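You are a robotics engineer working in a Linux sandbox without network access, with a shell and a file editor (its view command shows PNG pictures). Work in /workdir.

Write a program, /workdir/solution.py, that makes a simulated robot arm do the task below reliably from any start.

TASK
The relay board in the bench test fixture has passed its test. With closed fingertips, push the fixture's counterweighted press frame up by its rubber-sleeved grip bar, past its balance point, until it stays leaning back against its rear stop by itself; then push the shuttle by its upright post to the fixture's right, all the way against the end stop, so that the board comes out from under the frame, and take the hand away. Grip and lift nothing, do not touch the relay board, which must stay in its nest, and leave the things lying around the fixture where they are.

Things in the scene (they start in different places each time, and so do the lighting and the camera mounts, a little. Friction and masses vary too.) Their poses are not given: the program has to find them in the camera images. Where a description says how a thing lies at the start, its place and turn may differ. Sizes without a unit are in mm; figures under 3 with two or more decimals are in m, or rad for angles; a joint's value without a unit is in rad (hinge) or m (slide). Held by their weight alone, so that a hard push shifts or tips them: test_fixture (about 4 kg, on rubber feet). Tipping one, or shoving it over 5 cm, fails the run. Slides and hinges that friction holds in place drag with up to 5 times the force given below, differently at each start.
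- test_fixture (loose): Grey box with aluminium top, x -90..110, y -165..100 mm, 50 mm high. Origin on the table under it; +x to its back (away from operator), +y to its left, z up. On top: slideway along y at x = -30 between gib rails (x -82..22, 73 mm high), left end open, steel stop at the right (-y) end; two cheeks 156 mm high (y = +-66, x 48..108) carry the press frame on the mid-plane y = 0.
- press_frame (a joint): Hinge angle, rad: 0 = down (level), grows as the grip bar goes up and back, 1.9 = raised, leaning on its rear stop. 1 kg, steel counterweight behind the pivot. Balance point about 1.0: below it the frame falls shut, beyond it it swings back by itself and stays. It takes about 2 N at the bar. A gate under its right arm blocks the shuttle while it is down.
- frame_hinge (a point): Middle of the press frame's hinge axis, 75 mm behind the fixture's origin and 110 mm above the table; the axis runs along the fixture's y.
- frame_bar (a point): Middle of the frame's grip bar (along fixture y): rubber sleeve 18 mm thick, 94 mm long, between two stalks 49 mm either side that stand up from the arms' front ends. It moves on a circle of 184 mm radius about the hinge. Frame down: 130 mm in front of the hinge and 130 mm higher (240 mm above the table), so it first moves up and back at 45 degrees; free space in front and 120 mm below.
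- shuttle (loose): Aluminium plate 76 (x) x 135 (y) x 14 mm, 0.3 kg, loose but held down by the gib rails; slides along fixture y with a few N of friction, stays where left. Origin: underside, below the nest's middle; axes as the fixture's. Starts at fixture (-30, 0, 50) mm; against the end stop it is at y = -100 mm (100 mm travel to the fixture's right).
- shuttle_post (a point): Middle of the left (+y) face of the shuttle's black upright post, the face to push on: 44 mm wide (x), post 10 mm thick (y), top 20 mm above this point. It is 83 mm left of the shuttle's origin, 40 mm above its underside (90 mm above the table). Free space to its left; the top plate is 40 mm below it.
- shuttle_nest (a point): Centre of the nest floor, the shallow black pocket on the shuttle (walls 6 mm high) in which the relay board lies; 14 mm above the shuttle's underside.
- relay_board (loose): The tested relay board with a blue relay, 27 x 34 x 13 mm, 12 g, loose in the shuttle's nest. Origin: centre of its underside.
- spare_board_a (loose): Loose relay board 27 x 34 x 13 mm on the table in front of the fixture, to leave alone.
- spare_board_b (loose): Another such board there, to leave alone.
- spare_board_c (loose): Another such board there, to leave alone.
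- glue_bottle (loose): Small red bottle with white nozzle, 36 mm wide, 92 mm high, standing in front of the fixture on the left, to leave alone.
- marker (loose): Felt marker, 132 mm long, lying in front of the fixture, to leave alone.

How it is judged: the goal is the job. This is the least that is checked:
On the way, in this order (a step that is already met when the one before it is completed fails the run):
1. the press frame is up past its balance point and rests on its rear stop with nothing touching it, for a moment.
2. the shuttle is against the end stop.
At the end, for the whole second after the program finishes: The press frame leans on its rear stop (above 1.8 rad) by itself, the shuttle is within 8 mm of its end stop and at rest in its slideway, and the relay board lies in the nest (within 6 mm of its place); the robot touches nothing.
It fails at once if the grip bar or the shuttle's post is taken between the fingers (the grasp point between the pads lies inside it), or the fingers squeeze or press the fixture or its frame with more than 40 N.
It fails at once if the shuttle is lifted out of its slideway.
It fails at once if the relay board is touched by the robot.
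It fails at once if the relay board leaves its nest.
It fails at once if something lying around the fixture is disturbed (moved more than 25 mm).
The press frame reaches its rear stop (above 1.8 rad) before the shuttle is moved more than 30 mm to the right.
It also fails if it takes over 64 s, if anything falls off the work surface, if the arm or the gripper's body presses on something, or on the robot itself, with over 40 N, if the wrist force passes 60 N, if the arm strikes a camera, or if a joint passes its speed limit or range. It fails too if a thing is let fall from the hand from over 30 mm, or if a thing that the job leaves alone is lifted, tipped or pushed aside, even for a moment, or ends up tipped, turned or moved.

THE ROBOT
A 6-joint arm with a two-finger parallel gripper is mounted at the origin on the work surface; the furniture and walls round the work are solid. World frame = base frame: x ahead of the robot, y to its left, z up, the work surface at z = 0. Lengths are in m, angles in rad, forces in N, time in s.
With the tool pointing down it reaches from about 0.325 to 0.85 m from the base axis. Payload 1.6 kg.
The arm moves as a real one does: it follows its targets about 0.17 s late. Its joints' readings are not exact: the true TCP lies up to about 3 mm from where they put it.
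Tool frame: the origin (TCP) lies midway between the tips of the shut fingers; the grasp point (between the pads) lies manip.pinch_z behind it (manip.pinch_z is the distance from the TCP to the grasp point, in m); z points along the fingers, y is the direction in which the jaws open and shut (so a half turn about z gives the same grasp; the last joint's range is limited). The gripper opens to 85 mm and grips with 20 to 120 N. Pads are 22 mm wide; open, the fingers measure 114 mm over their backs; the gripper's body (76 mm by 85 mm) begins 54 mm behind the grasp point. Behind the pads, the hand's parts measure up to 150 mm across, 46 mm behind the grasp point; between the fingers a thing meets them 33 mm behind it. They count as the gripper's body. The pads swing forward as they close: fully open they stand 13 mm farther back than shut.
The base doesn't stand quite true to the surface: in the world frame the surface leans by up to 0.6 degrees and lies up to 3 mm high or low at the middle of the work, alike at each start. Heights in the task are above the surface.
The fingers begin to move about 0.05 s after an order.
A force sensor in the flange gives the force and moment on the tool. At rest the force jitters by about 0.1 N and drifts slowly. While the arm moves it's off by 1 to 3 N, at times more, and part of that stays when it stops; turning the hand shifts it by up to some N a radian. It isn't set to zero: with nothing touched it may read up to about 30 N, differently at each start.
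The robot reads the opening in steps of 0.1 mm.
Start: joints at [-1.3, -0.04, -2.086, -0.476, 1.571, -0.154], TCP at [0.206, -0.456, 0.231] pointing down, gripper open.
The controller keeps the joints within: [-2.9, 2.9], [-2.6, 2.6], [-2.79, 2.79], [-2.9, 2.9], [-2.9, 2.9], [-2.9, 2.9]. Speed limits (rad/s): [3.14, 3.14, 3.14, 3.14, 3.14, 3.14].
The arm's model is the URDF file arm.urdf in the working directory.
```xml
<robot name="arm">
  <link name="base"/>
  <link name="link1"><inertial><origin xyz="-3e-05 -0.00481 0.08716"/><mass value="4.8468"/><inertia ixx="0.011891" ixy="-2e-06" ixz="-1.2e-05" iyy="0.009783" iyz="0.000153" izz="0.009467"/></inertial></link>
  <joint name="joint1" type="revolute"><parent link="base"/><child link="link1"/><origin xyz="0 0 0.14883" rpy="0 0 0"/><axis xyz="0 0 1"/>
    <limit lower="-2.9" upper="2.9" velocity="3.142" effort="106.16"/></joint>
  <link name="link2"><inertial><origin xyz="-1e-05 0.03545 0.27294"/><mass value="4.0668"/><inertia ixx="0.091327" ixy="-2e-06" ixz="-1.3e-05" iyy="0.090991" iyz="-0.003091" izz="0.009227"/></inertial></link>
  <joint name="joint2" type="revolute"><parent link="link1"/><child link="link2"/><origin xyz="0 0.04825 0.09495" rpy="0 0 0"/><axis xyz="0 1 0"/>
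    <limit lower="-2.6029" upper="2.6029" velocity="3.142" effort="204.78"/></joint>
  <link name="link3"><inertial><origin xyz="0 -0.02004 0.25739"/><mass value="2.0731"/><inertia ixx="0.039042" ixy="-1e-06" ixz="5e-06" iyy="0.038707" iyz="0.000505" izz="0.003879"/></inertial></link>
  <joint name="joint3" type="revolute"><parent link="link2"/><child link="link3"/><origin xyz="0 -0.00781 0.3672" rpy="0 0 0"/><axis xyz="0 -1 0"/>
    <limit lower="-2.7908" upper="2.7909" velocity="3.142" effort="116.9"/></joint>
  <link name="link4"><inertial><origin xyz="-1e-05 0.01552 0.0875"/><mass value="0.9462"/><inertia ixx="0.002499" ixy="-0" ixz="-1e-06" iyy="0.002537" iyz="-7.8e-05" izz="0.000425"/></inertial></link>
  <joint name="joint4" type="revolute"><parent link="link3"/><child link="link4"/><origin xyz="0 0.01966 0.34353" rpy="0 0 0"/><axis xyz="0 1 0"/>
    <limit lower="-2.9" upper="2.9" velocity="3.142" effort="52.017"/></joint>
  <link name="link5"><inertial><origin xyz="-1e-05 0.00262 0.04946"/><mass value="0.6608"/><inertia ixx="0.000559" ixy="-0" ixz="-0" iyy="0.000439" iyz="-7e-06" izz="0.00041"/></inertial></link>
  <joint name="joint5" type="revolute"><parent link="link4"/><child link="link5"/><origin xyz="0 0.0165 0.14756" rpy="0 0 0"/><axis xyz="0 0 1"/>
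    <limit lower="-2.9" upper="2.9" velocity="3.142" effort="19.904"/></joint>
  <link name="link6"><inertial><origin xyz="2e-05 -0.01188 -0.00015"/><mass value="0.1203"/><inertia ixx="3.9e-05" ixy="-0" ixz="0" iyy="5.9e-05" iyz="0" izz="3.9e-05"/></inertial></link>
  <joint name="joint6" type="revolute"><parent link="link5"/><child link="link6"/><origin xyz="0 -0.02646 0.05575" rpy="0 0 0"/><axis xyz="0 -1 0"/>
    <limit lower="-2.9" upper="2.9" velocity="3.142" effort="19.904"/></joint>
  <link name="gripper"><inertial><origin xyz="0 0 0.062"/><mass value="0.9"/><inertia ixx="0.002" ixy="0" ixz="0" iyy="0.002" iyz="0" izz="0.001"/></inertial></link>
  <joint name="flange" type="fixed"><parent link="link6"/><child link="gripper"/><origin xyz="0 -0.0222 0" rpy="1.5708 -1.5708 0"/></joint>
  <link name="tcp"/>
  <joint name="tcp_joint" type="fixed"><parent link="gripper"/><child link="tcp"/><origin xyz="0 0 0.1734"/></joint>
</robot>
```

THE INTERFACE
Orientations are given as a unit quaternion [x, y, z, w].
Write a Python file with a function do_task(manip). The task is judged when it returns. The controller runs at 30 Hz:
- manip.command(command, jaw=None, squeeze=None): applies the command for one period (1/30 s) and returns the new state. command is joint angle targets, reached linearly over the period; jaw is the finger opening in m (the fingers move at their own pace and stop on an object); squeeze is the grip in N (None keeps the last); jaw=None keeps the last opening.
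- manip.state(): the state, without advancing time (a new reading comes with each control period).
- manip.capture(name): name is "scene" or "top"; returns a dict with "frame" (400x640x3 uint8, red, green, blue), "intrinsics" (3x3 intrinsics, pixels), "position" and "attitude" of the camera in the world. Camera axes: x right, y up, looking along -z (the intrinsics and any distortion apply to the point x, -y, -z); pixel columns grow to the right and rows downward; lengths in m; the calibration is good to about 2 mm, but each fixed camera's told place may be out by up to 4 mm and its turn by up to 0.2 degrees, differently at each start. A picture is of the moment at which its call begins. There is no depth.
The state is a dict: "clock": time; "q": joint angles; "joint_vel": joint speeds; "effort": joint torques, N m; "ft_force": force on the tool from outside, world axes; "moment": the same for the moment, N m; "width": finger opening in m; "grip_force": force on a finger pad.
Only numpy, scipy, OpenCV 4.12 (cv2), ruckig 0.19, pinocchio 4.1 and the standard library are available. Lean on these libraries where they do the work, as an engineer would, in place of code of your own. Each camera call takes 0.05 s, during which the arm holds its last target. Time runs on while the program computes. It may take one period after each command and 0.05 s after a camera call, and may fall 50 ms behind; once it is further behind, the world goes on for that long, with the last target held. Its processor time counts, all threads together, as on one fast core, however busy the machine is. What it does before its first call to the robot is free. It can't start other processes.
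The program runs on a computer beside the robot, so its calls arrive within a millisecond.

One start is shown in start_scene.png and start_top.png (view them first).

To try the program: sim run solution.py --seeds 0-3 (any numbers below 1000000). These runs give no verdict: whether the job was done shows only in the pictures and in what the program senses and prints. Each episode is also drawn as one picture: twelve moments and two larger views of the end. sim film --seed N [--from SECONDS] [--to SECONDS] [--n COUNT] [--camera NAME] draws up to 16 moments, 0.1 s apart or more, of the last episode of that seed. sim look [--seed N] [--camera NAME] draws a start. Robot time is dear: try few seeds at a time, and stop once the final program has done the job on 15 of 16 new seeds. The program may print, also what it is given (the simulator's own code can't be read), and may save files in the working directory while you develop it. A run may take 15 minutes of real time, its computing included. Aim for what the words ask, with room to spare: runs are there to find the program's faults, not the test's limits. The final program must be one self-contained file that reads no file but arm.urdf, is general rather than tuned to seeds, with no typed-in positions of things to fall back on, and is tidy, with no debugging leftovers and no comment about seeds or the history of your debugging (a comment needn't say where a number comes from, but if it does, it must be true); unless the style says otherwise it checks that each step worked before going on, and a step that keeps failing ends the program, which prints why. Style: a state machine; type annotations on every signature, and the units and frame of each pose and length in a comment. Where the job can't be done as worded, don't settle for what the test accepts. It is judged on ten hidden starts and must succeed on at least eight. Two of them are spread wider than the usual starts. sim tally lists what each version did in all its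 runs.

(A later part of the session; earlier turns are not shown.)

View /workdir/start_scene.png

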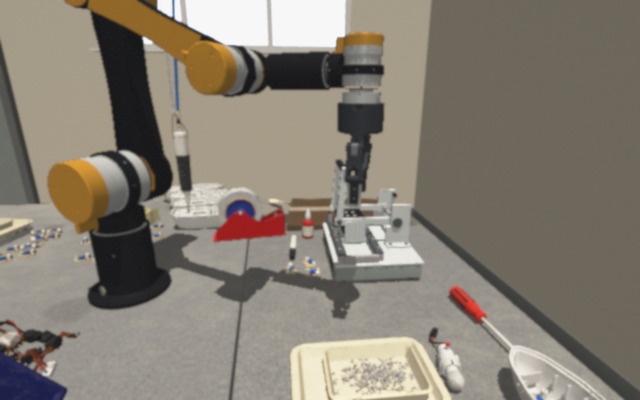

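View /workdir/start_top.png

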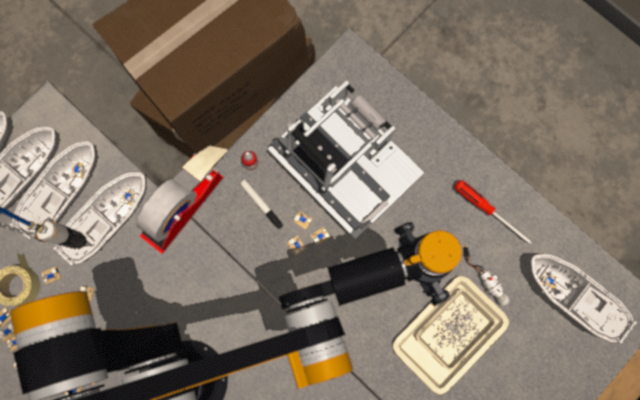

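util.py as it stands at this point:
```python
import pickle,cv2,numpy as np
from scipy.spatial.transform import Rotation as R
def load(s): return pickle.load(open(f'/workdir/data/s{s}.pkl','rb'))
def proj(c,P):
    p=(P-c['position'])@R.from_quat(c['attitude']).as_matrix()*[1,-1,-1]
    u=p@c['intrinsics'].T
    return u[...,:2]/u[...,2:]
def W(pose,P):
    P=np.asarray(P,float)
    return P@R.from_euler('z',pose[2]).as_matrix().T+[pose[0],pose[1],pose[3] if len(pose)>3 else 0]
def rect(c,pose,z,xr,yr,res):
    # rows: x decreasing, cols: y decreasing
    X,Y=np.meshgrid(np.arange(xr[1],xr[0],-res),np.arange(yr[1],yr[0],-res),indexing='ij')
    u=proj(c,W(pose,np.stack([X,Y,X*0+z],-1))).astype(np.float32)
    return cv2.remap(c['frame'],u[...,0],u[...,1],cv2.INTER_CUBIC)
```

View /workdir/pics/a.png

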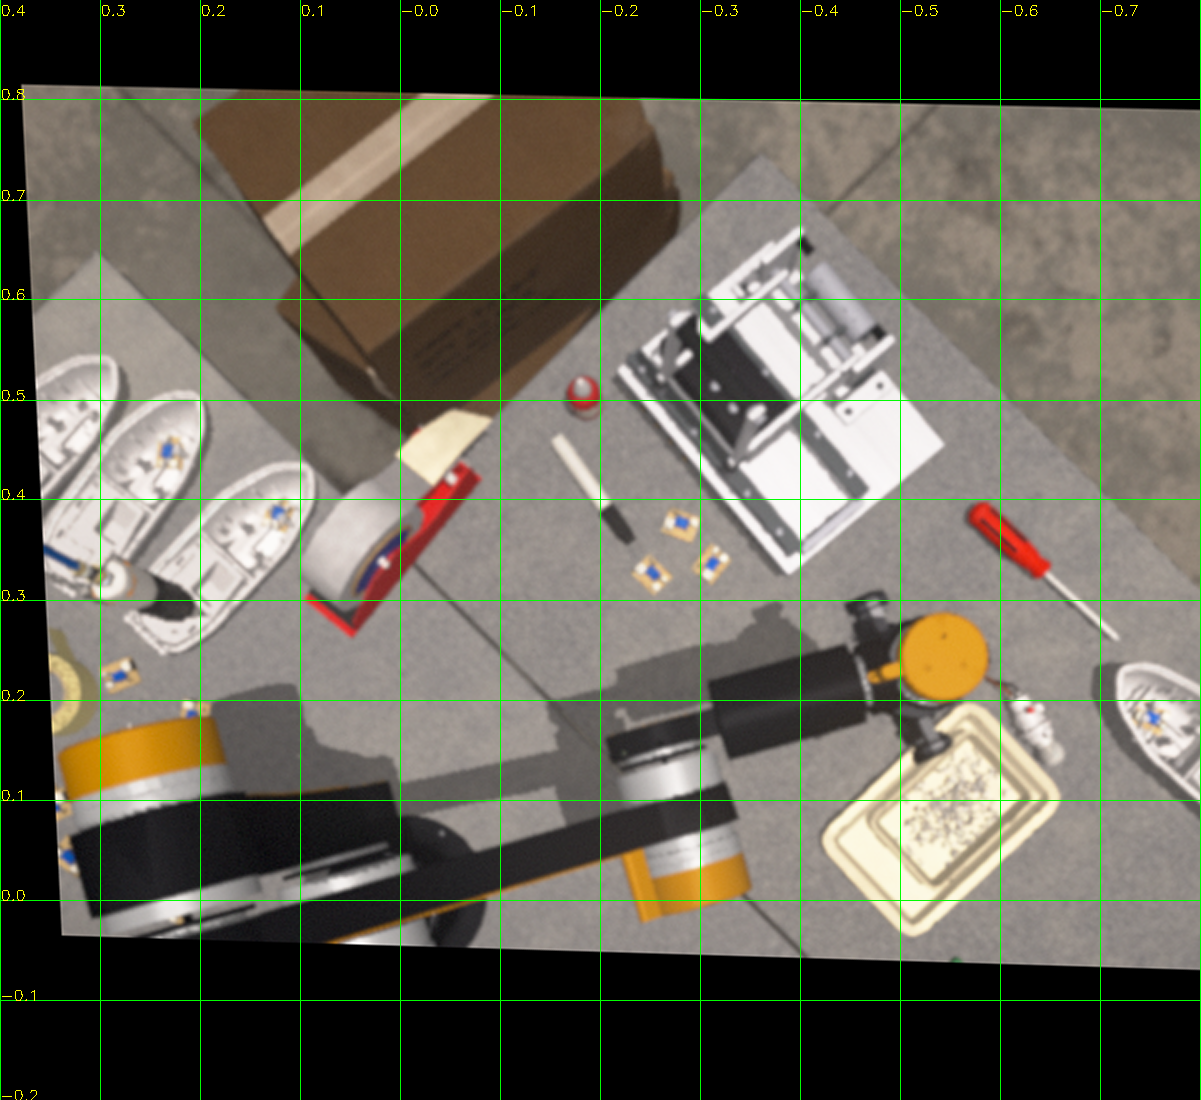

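```bash
cd /workdir; python3 - <<'E'
from util import *
d=load(10); pose=(0.509,-0.349,np.radians(-49.3))
ims=[]
for z in (0.05,0.073):
    im=rect(d['top'][0],pose,z,(-0.13,0.19),(-0.2,0.14),0.0004)[...,::-1].copy()
    for x in range(-120,190,20):
        r=int((190-x)/.4);cv2.line(im,(0,r),(25,r),(0,255,0),1);cv2.putText(im,str(x),(0,r),0,.4,(0,255,255))
        for y in range(-180,140,20): cv2.circle(im,(int((140-y)/.4),r),1,(0,0,255),-1)
    for y in range(-180,140,20):
        r=int((140-y)/.4);cv2.putText(im,str(y),(r-10,15),0,.4,(0,255,255))
    ims.append(im)
cv2.imwrite('pics/a.png',np.hstack(ims))
ims=[]
for s in (1,6,2,5):
    ims.append(cv2.resize(load(s)['scene'][0]['frame'][140:310,280:470,::-1],None,fx=4.5,fy=4.5,interpolation=cv2.INTER_CUBIC))
cv2.imwrite('pics/b.png',np.vstack([np.hstack(ims[:2]),np.hstack(ims[2:])]))
E
sim look --seed 1 --camera foo
```

View /workdir/pics/a.png

View /workdir/pics/b.png

```text
refused: cameras: scene, top
```

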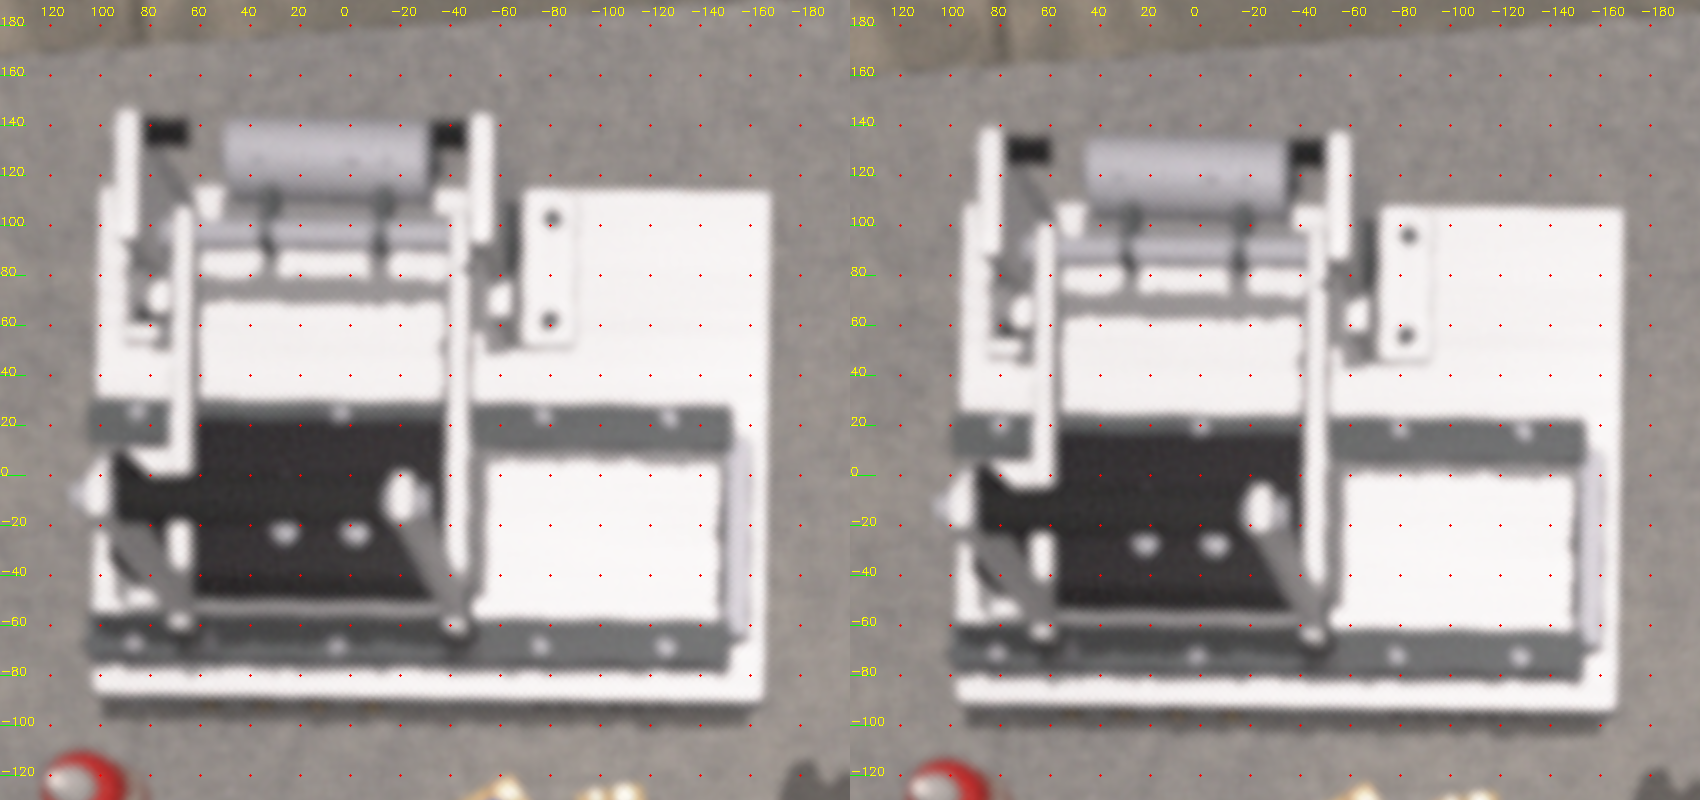

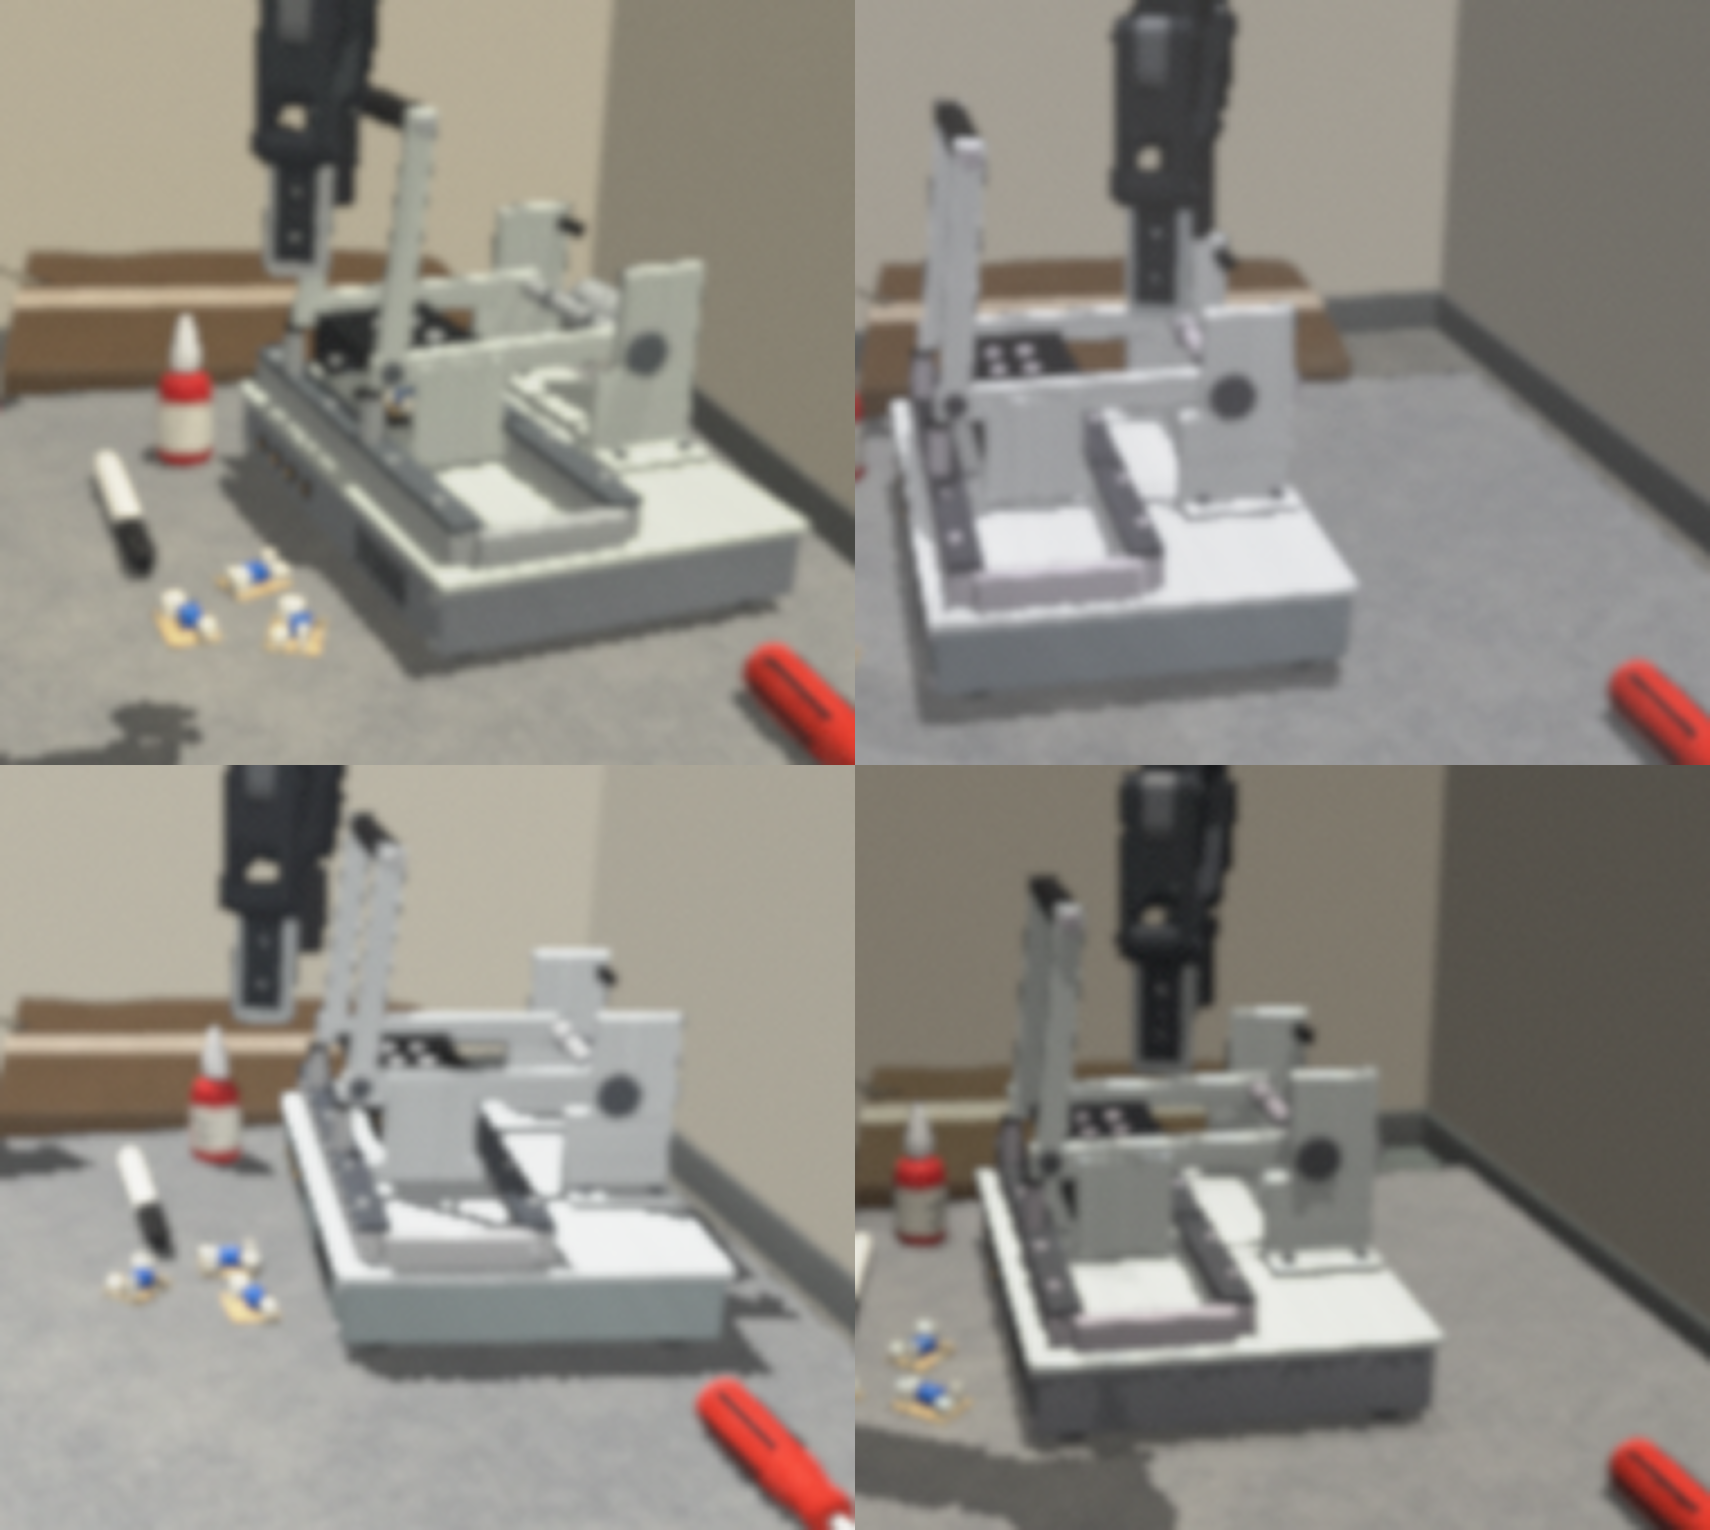

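```bash
cd /workdir; cat > solution.py <<'E'
"""Open a bench test fixture: push its press frame up, then push its shuttle out.

Frames: "world" is the robot's base frame. "Fixture" has its origin on the table under
the fixture, x to its back, y to its left and z up. Units are m, rad, N and s.
"""
from __future__ import annotations

from dataclasses import dataclass
from enum import Enum, auto
from typing import Any, Callable, Iterator

import cv2
import numpy as np
import pinocchio as pin
import ruckig
from scipy import ndimage, optimize
from scipy.spatial.transform import Rotation

Array = np.ndarray
Path = Callable[[float], pin.SE3]  # path parameter -> TCP pose (m, world)

# ---- The fixture (m and rad, fixture frame) ----
HINGE = np.array([0.075, 0.0, 0.110])
BAR_ORBIT = 0.184                            # hinge axis to the grip bar's axis
BAR_ELEVATION = np.pi / 4                    # of the bar, seen from the hinge, frame down
BAR_RADIUS = 0.009
FRAME_STOP = 1.9                             # hinge angle on the rear stop
POST_FACE = np.array([-0.030, 0.083, 0.090])  # middle of the face to push, shuttle in
SHUTTLE_TRAVEL = 0.100

# ---- The robot ----
PERIOD = 1 / 30                              # s
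PAD_HALF_WIDTH = 0.011                       # m, along tool x
FINGER_THICKNESS = 0.007                     # m, tool axis to a shut fingertip's back
JOINT_LIMITS = np.array([2.85, 2.55, 2.60, 2.85, 2.85, 2.85])  # rad, inside the real ones
TRANSIT_HEIGHT = 0.38                        # m, world z of the TCP; above the frame's sweep
LOOK_POINT = np.array([0.06, -0.46, 0.42])   # m, world; the hand hides nothing from here


class StepFailed(Exception):
    """A step did not have the effect it should have."""


# ======================================================================== vision

@dataclass
class Edges:
    """Samples along straight edges (m, fixture frame), shape (n, 3) each."""
    points: Array
    to_dark: Array  # unit vectors across the edge, towards its darker side

    @staticmethod
    def along(*lines: tuple[tuple, tuple, tuple]) -> Edges:
        """Sample (start, end, to_dark) lines; their ends are in mm, fixture frame."""
        points, to_dark = [], []
        for start, end, across in lines:
            count = int(np.linalg.norm(np.subtract(end, start)) / 4) + 2
            points.append(np.linspace(start, end, count) / 1000)
            to_dark.append(np.tile(across, (count, 1)))
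        return Edges(np.vstack(points), np.vstack(to_dark).astype(float))


FRONT, BACK, LEFT, RIGHT = (-1, 0, 0), (1, 0, 0), (0, 1, 0), (0, -1, 0)

# What the top camera sees of the fixture wherever the frame and the shuttle are.
BODY_EDGES = Edges.along(
    ((-90, -160, 50), (-90, 95, 50), FRONT),       # top plate
    ((-85, -165, 50), (105, -165, 50), RIGHT),
    ((110, -160, 50), (110, -85, 50), BACK),
    ((-82, -145, 60), (-82, 95, 60), BACK),        # front gib rail
    ((-62, -145, 73), (-62, -65, 73), FRONT),
    ((2, -145, 65), (2, -65, 65), BACK),           # rear gib rail
    ((22, -145, 73), (22, -65, 73), FRONT),
    ((70, 70, 156), (105, 70, 156), LEFT),         # tops of the cheeks
    ((70, 62, 156), (105, 62, 156), RIGHT),
    ((70, -62, 156), (105, -62, 156), LEFT),
    ((70, -70, 156), (105, -70, 156), RIGHT),
)

# Rough plan of the shut fixture: x range, y range (m, fixture frame), brightness.
PLAN = (
    ((-0.090, 0.110), (-0.165, 0.100), 1.0),       # top plate
    ((-0.082, -0.062), (-0.150, 0.100), 0.4),      # gib rails
    ((0.002, 0.022), (-0.150, 0.100), 0.4),
    ((-0.062, 0.015), (-0.045, 0.065), 0.15),      # press plate and grip bar
)
PLAN_BACKGROUND = 0.6
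PLAN_HEIGHT = 0.065                                # m, world z on which the plan is sought
PLAN_CELL = 0.005                                  # m


def planar_pose(x: float, y: float, yaw: float) -> pin.SE3:
    """Pose (m and rad, world) of something standing on the table."""
    return pin.SE3(pin.rpy.rpyToMatrix(0.0, 0.0, yaw), np.array([x, y, 0.0]))


def to_world(pose: pin.SE3, points: Array) -> Array:
    """Points (m) given in the frame `pose`, in the world frame."""
    return points @ pose.rotation.T + pose.translation


class View:
    """One calibrated picture."""

    def __init__(self, shot: dict[str, Any]) -> None:
        self.grey = cv2.cvtColor(shot["frame"], cv2.COLOR_RGB2GRAY).astype(np.float32)
        self.intrinsics = np.asarray(shot["intrinsics"])
        self.position = np.asarray(shot["position"])  # m, world
        self.axes = Rotation.from_quat(shot["attitude"]).as_matrix() * [1, -1, -1]

    def project(self, points: Array) -> Array:
        """Pixel (column, row) of points (m, world)."""
        rays = (points - self.position) @ self.axes @ self.intrinsics.T
        return rays[..., :2] / rays[..., 2:]

    def brightness(self, points: Array) -> Array:
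        """Grey level seen at points (m, world)."""
        pixels = self.project(points)
        return ndimage.map_coordinates(self.grey, [pixels[..., 1], pixels[..., 0]],
                                       order=1, mode="nearest")

    def support(self, edges: Edges, pose: pin.SE3, reach: float = 0.003) -> float:
        """How well edges placed at `pose` (world) show, -1..1, probing `reach` (m) each way."""
        light = self.brightness(to_world(pose, edges.points - reach * edges.to_dark))
        dark = self.brightness(to_world(pose, edges.points + reach * edges.to_dark))
        return float(np.mean(np.tanh(4 * (light - dark) / (light + dark + 10))))


def search_fixture(view: View) -> list[pin.SE3]:
    """Likeliest rough poses (world) of the shut fixture within the arm's reach."""
    axis = np.arange(-0.95, 0.95, PLAN_CELL)  # m, world x and y
    ground = np.stack(np.meshgrid(axis, axis, [PLAN_HEIGHT], indexing="ij"), -1)[:, :, 0]
    pixels = view.project(ground)
    rows, columns = np.nonzero(np.all((pixels > 0) & (pixels < view.grey.shape[::-1]), -1))
    ground = ground[rows.min():rows.max(), columns.min():columns.max()]
    half = int(0.2 / PLAN_CELL)
    image = np.pad(view.brightness(ground), half, mode="edge")

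    offsets = np.arange(-half, half + 1) * PLAN_CELL  # m, from the fixture's origin
    dx, dy = np.meshgrid(offsets, offsets, indexing="ij")
    found = []
    for yaw in np.radians(np.arange(-180, 180, 5)):
        x = np.cos(yaw) * dx + np.sin(yaw) * dy
        y = np.cos(yaw) * dy - np.sin(yaw) * dx
        plan = np.full(x.shape, PLAN_BACKGROUND, np.float32)
        for (x0, x1), (y0, y1), shade in PLAN:
            plan[(x > x0) & (x < x1) & (y > y0) & (y < y1)] = shade
        detail = plan - cv2.GaussianBlur(plan, (0, 0), 4)
        if not found:
            image = np.log(image + 20)
            image -= cv2.GaussianBlur(image, (0, 0), 4)
        match = cv2.matchTemplate(image, detail, cv2.TM_CCOEFF_NORMED)
        _, score, _, (column, row) = cv2.minMaxLoc(match)
        found.append((score, planar_pose(*ground[row, column, :2], yaw)))
    found.sort(key=lambda entry: -entry[0])
    return [pose for _, pose in found[:5]]


def fit_fixture(view: View, guess: pin.SE3) -> tuple[float, pin.SE3]:
    """Edge support and pose (world) of the best fit of the fixture near `guess`."""
    def moved(step: Array) -> pin.SE3:
        return guess * planar_pose(step[0], step[1], step[2] / 0.15)

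    step = np.zeros(3)  # m: x, y, and the turn as an arc at 0.15 m
    for reach in (0.007, 0.003):
        fit = optimize.minimize(
            lambda trial: -view.support(BODY_EDGES, moved(trial), reach), step,
            method="Nelder-Mead",
            options={"initial_simplex": step + reach * np.vstack([np.zeros(3), np.eye(3)]),
                     "xatol": 1e-4, "fatol": 1e-3})
        step = fit.x
    return -fit.fun, moved(step)
E
cat > t1.py <<'E'
from util import *
import solution as S, time, pinocchio as pin
ims=[]
for s in range(12):
    c=load(s)['top'][0]; v=S.View(c); t=time.process_time()
    g=S.search_fixture(v); f=[S.fit_fixture(v,p) for p in g]; sc,p=max(f,key=lambda e:e[0])
    yaw=pin.rpy.matrixToRpy(p.rotation)[2]
    print(s,np.round([a for a,_ in f],2),p.translation.round(4),round(np.degrees(yaw),1),'r %.3f az %.1f'%(np.linalg.norm(p.translation),np.degrees(np.arctan2(p.translation[1],p.translation[0]))),(g[0].inverse()*p).translation.round(3),round(time.process_time()-t,2))
    im=cv2.resize(c['frame'][...,::-1],None,fx=3,fy=3,interpolation=cv2.INTER_CUBIC)
    for u in v.project(S.to_world(p,S.BODY_EDGES.points)): cv2.circle(im,tuple(np.round(u*3+1).astype(int)),1,(0,0,255),-1)
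    u=(v.project(S.to_world(p,np.array([0.01,-.03,.05])))*3).astype(int)
    ims.append(cv2.getRectSubPix(im,(480,480),tuple(map(float,u))))
cv2.imwrite('pics/a.png',np.vstack([np.hstack(ims[i:i+4]) for i in (0,4,8)]))
E
python3 t1.py
```

View /workdir/pics/a.png

```text
0 [0.75 0.75 0.15 0.17 0.19] [ 0.4626 -0.345   0.    ] -52.1 r 0.577 az -36.7 [0.002 0.002 0.   ] 0.29
1 [0.72 0.14 0.72 0.12 0.14] [ 0.4836 -0.3718  0.    ] -35.0 r 0.610 az -37.6 [-0.    -0.002  0.   ] 0.28
2 [0.76 0.14 0.14 0.14 0.76] [ 0.5284 -0.3752  0.    ] -50.5 r 0.648 az -35.4 [-0.001 -0.001  0.   ] 0.28
3 [0.76 0.76 0.14 0.1  0.14] [ 0.4162 -0.315   0.    ] -41.6 r 0.522 az -37.1 [0.001 0.001 0.   ] 0.28
4 [0.79 0.79 0.11 0.1  0.2 ] [ 0.489 -0.387  0.   ] -51.1 r 0.624 az -38.4 [ 0.001 -0.002  0.   ] 0.27
5 [0.78 0.78 0.13 0.16 0.16] [ 0.4462 -0.2986  0.    ] -47.2 r 0.537 az -33.8 [-0.004 -0.002  0.   ] 0.26
6 [0.71 0.13 0.1  0.03 0.71] [ 0.3928 -0.2759  0.    ] -45.3 r 0.480 az -35.1 [-0.001 -0.002  0.   ] 0.28
7 [0.83 0.83 0.14 0.15 0.13] [ 0.4201 -0.3399  0.    ] -48.1 r 0.540 az -39.0 [-0.  0.  0.] 0.27
8 [0.75 0.75 0.13 0.18 0.11] [ 0.4479 -0.3313  0.    ] -37.9 r 0.557 az -36.5 [-0.001 -0.002  0.   ] 0.25
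9 [0.77 0.77 0.2  0.16 0.21] [ 0.4492 -0.342   0.    ] -38.1 r 0.565 az -37.3 [ 0.001 -0.002  0.   ] 0.24
10 [0.77 0.77 0.77 0.2  0.18] [ 0.5094 -0.3513  0.    ] -49.6 r 0.619 az -34.6 [ 0.001 -0.001  0.   ] 0.24
11 [0.73 0.73 0.16 0.1  0.15] [ 0.4255 -0.36    0.    ] -51.9 r 0.557 az -40.2 [0. 0. 0.] 0.28
```

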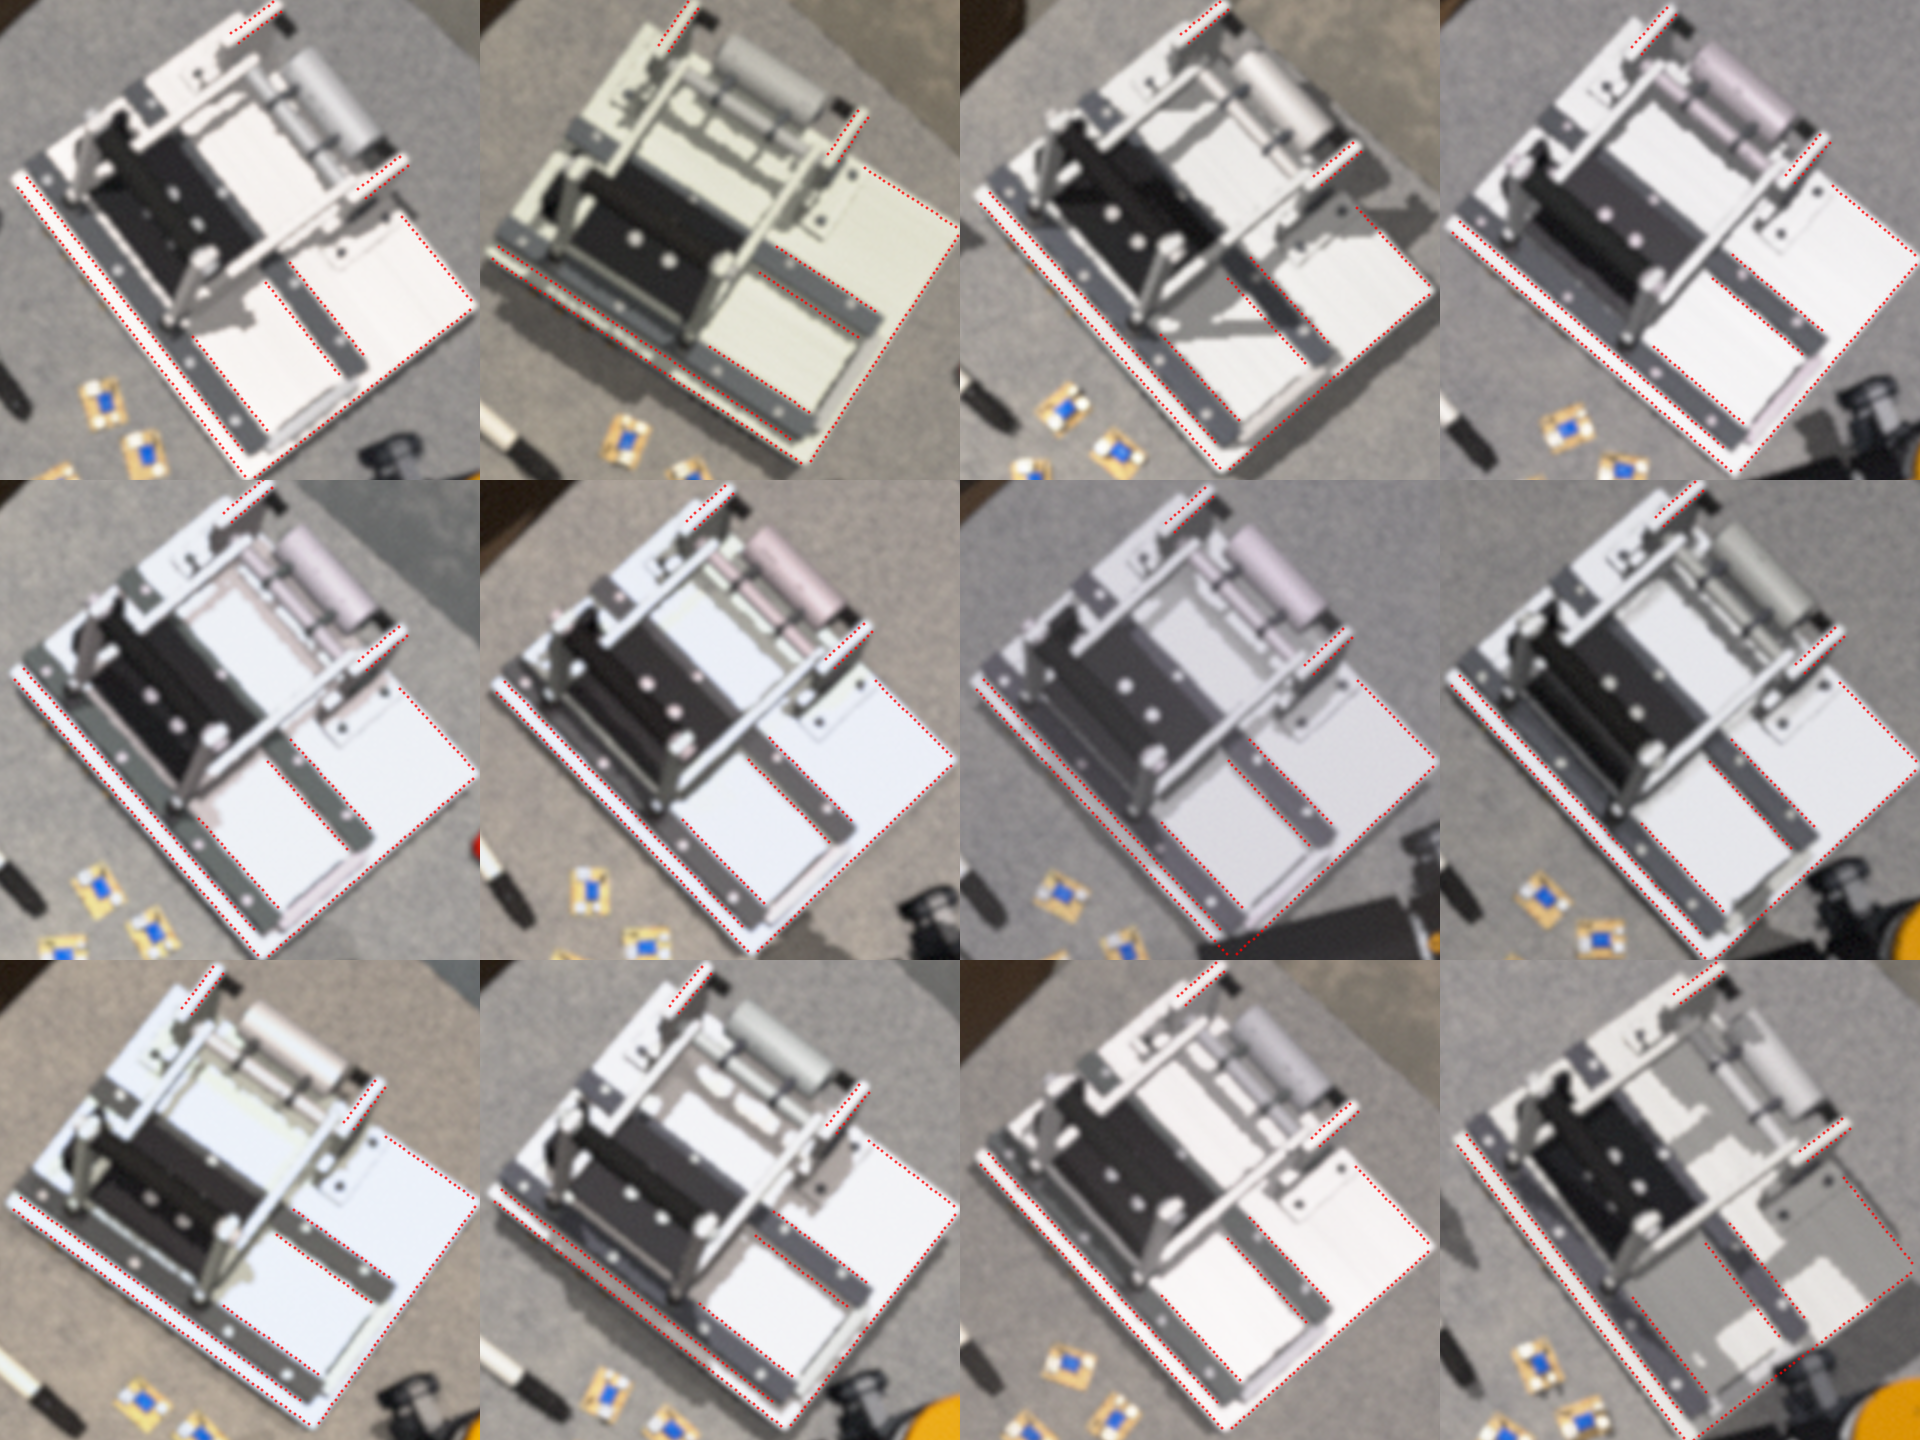

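```bash
cd /workdir; cp solution.py vis.part; cat > mot.part <<'E'


# ======================================================================== motion

def profile(start: Array, goal: Array, speed: float, acceleration: float) -> Iterator[Array]:
    """Jerk-limited, straight, rest-to-rest samples from start to goal, one per period."""
    count = len(start)
    request = ruckig.InputParameter(count)
    request.current_position = list(start)
    request.target_position = list(goal)
    request.max_velocity = [speed] * count
    request.max_acceleration = [acceleration] * count
    request.max_jerk = [6 * acceleration] * count
    request.synchronization = ruckig.Synchronization.Phase
    trajectory = ruckig.Trajectory(count)
    ruckig.Ruckig(count).calculate(request, trajectory)
    for tick in range(int(trajectory.duration / PERIOD) + 1):
        yield np.array(trajectory.at_time(min((tick + 1) * PERIOD, trajectory.duration))[0])


class Arm:
    """Force-guarded moves with the fingers shut."""

    def __init__(self, manip: Any) -> None:
        self.manip = manip
        self.model = pin.buildModelFromUrdf("arm.urdf")
        self.data = self.model.createData()
        self.tcp = self.model.getFrameId("tcp")
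        self.target = np.array(manip.state()["q"])  # rad, last commanded joint angles
        self.zero = np.array(manip.state()["ft_force"])  # N, world; reading without contact

    def pose(self, q: Array) -> pin.SE3:
        """TCP pose (m, world) at joint angles q."""
        pin.framesForwardKinematics(self.model, self.data, q)
        return self.data.oMf[self.tcp].copy()

    def solve(self, goal: pin.SE3, q: Array) -> Array:
        """Joint angles near q that put the TCP at `goal` (m, world)."""
        for _ in range(60):
            error = pin.log6(self.pose(q).actInv(goal)).vector
            if np.linalg.norm(error) < 1e-5:
                if np.all(np.abs(q) < JOINT_LIMITS):
                    return q
                break
            jacobian = pin.computeFrameJacobian(self.model, self.data, q, self.tcp)
            step = np.linalg.lstsq(jacobian, error, rcond=1e-3)[0]
            q = q + step / max(1.0, np.abs(step).max() / 0.3)
        raise StepFailed(f"cannot reach {np.round(goal.translation, 3)} m (world)")

    def reaches(self, poses: list[pin.SE3]) -> bool:
        """Whether the TCP can pass through all of these poses (m, world)."""
        q = self.target
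        try:
            for pose in poses:
                q = self.solve(pose, q)
        except StepFailed:
            return False
        return True

    def command(self, q: Array) -> Array:
        """Command q for one period; returns the contact force (N, world)."""
        self.target = q
        return self.manip.command(q, jaw=0.0, squeeze=20.0)["ft_force"] - self.zero

    def hold(self, seconds: float) -> None:
        for _ in range(round(seconds / PERIOD)):
            self.command(self.target)

    def tare(self) -> None:
        """Let the arm settle, then take the present force as zero."""
        self.hold(0.3)
        self.zero = self.zero + np.mean([self.command(self.target) for _ in range(4)], axis=0)

    def run(self, targets: list[Array], limit: float) -> Array:
        """Play joint targets and return the forces (N, world), one row per period.

        If the force passes `limit` (N), back off the way the arm came and raise Blocked.
        """
        first, forces = self.target, []
        for index, q in enumerate(targets + targets[-1:] * LAG_PERIODS):
            forces.append(self.command(q))
            if np.linalg.norm(forces[-1]) > limit:
                where = self.pose(np.array(self.manip.state()["q"]))
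                for back in ([first] + targets[:index])[::-2][1:LAG_PERIODS + 1]:
                    self.command(back)
                raise Blocked(where, forces[-1])
        return np.array(forces)

    def swing_to(self, goal: pin.SE3) -> None:
        """Joint-space move to `goal` (m, world), for free space above the fixture."""
        q = self.solve(goal, self.target)
        self.run(list(profile(self.target, q, 1.0, 2.0)), FREE_FORCE)

    def follow(self, path: Path, start: float, end: float, speed: float, limit: float) -> Array:
        """Move the TCP along `path` at `speed` (its parameter per s); see `run`."""
        targets = [self.target]
        for (value,) in profile(np.array([start]), np.array([end]), speed, 3 * speed):
            targets.append(self.solve(path(value), targets[-1]))
        return self.run(targets[1:], limit)

    def line_to(self, goal: pin.SE3, speed: float, limit: float = FREE_FORCE) -> Array:
        """Move the TCP straight to `goal` (m, world) at `speed` (m/s); see `run`."""
        start = self.pose(self.target)
        turn = pin.log3(start.rotation.T @ goal.rotation)
        shift = goal.translation - start.translation
        length = max(np.linalg.norm(shift), 0.2 * np.linalg.norm(turn), 1e-4)  # m

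        def line(share: float) -> pin.SE3:
            return pin.SE3(start.rotation @ pin.exp3(share * turn),
                           start.translation + share * shift)

        return self.follow(line, 0.0, 1.0, speed / length, limit)

    def rise(self) -> None:
        """Take the hand straight up to transit height, if it is below."""
        here = self.pose(self.target)
        if here.translation[2] < TRANSIT_HEIGHT - 0.01:
            self.line_to(above(here), 0.2)


def above(pose: pin.SE3) -> pin.SE3:
    """The TCP pose (m, world) at transit height straight above `pose`."""
    return pin.SE3(pose.rotation, np.append(pose.translation[:2], TRANSIT_HEIGHT))
E
python3 - <<'E'
import pinocchio as pin,numpy as np
m=pin.buildModelFromUrdf('/workdir/arm.urdf');d=m.createData()
pin.framesForwardKinematics(m,d,np.array([-1.3, -0.04, -2.086, -0.476, 1.571, -0.154]));print(d.oMf[m.getFrameId('tcp')])
E
```

```text
  R =
    0.412132    -0.911124  0.000412614
   -0.911124    -0.412132 -0.000711311
 0.000818144 -8.27888e-05           -1
  p =  0.206069 -0.455755  0.231617
```

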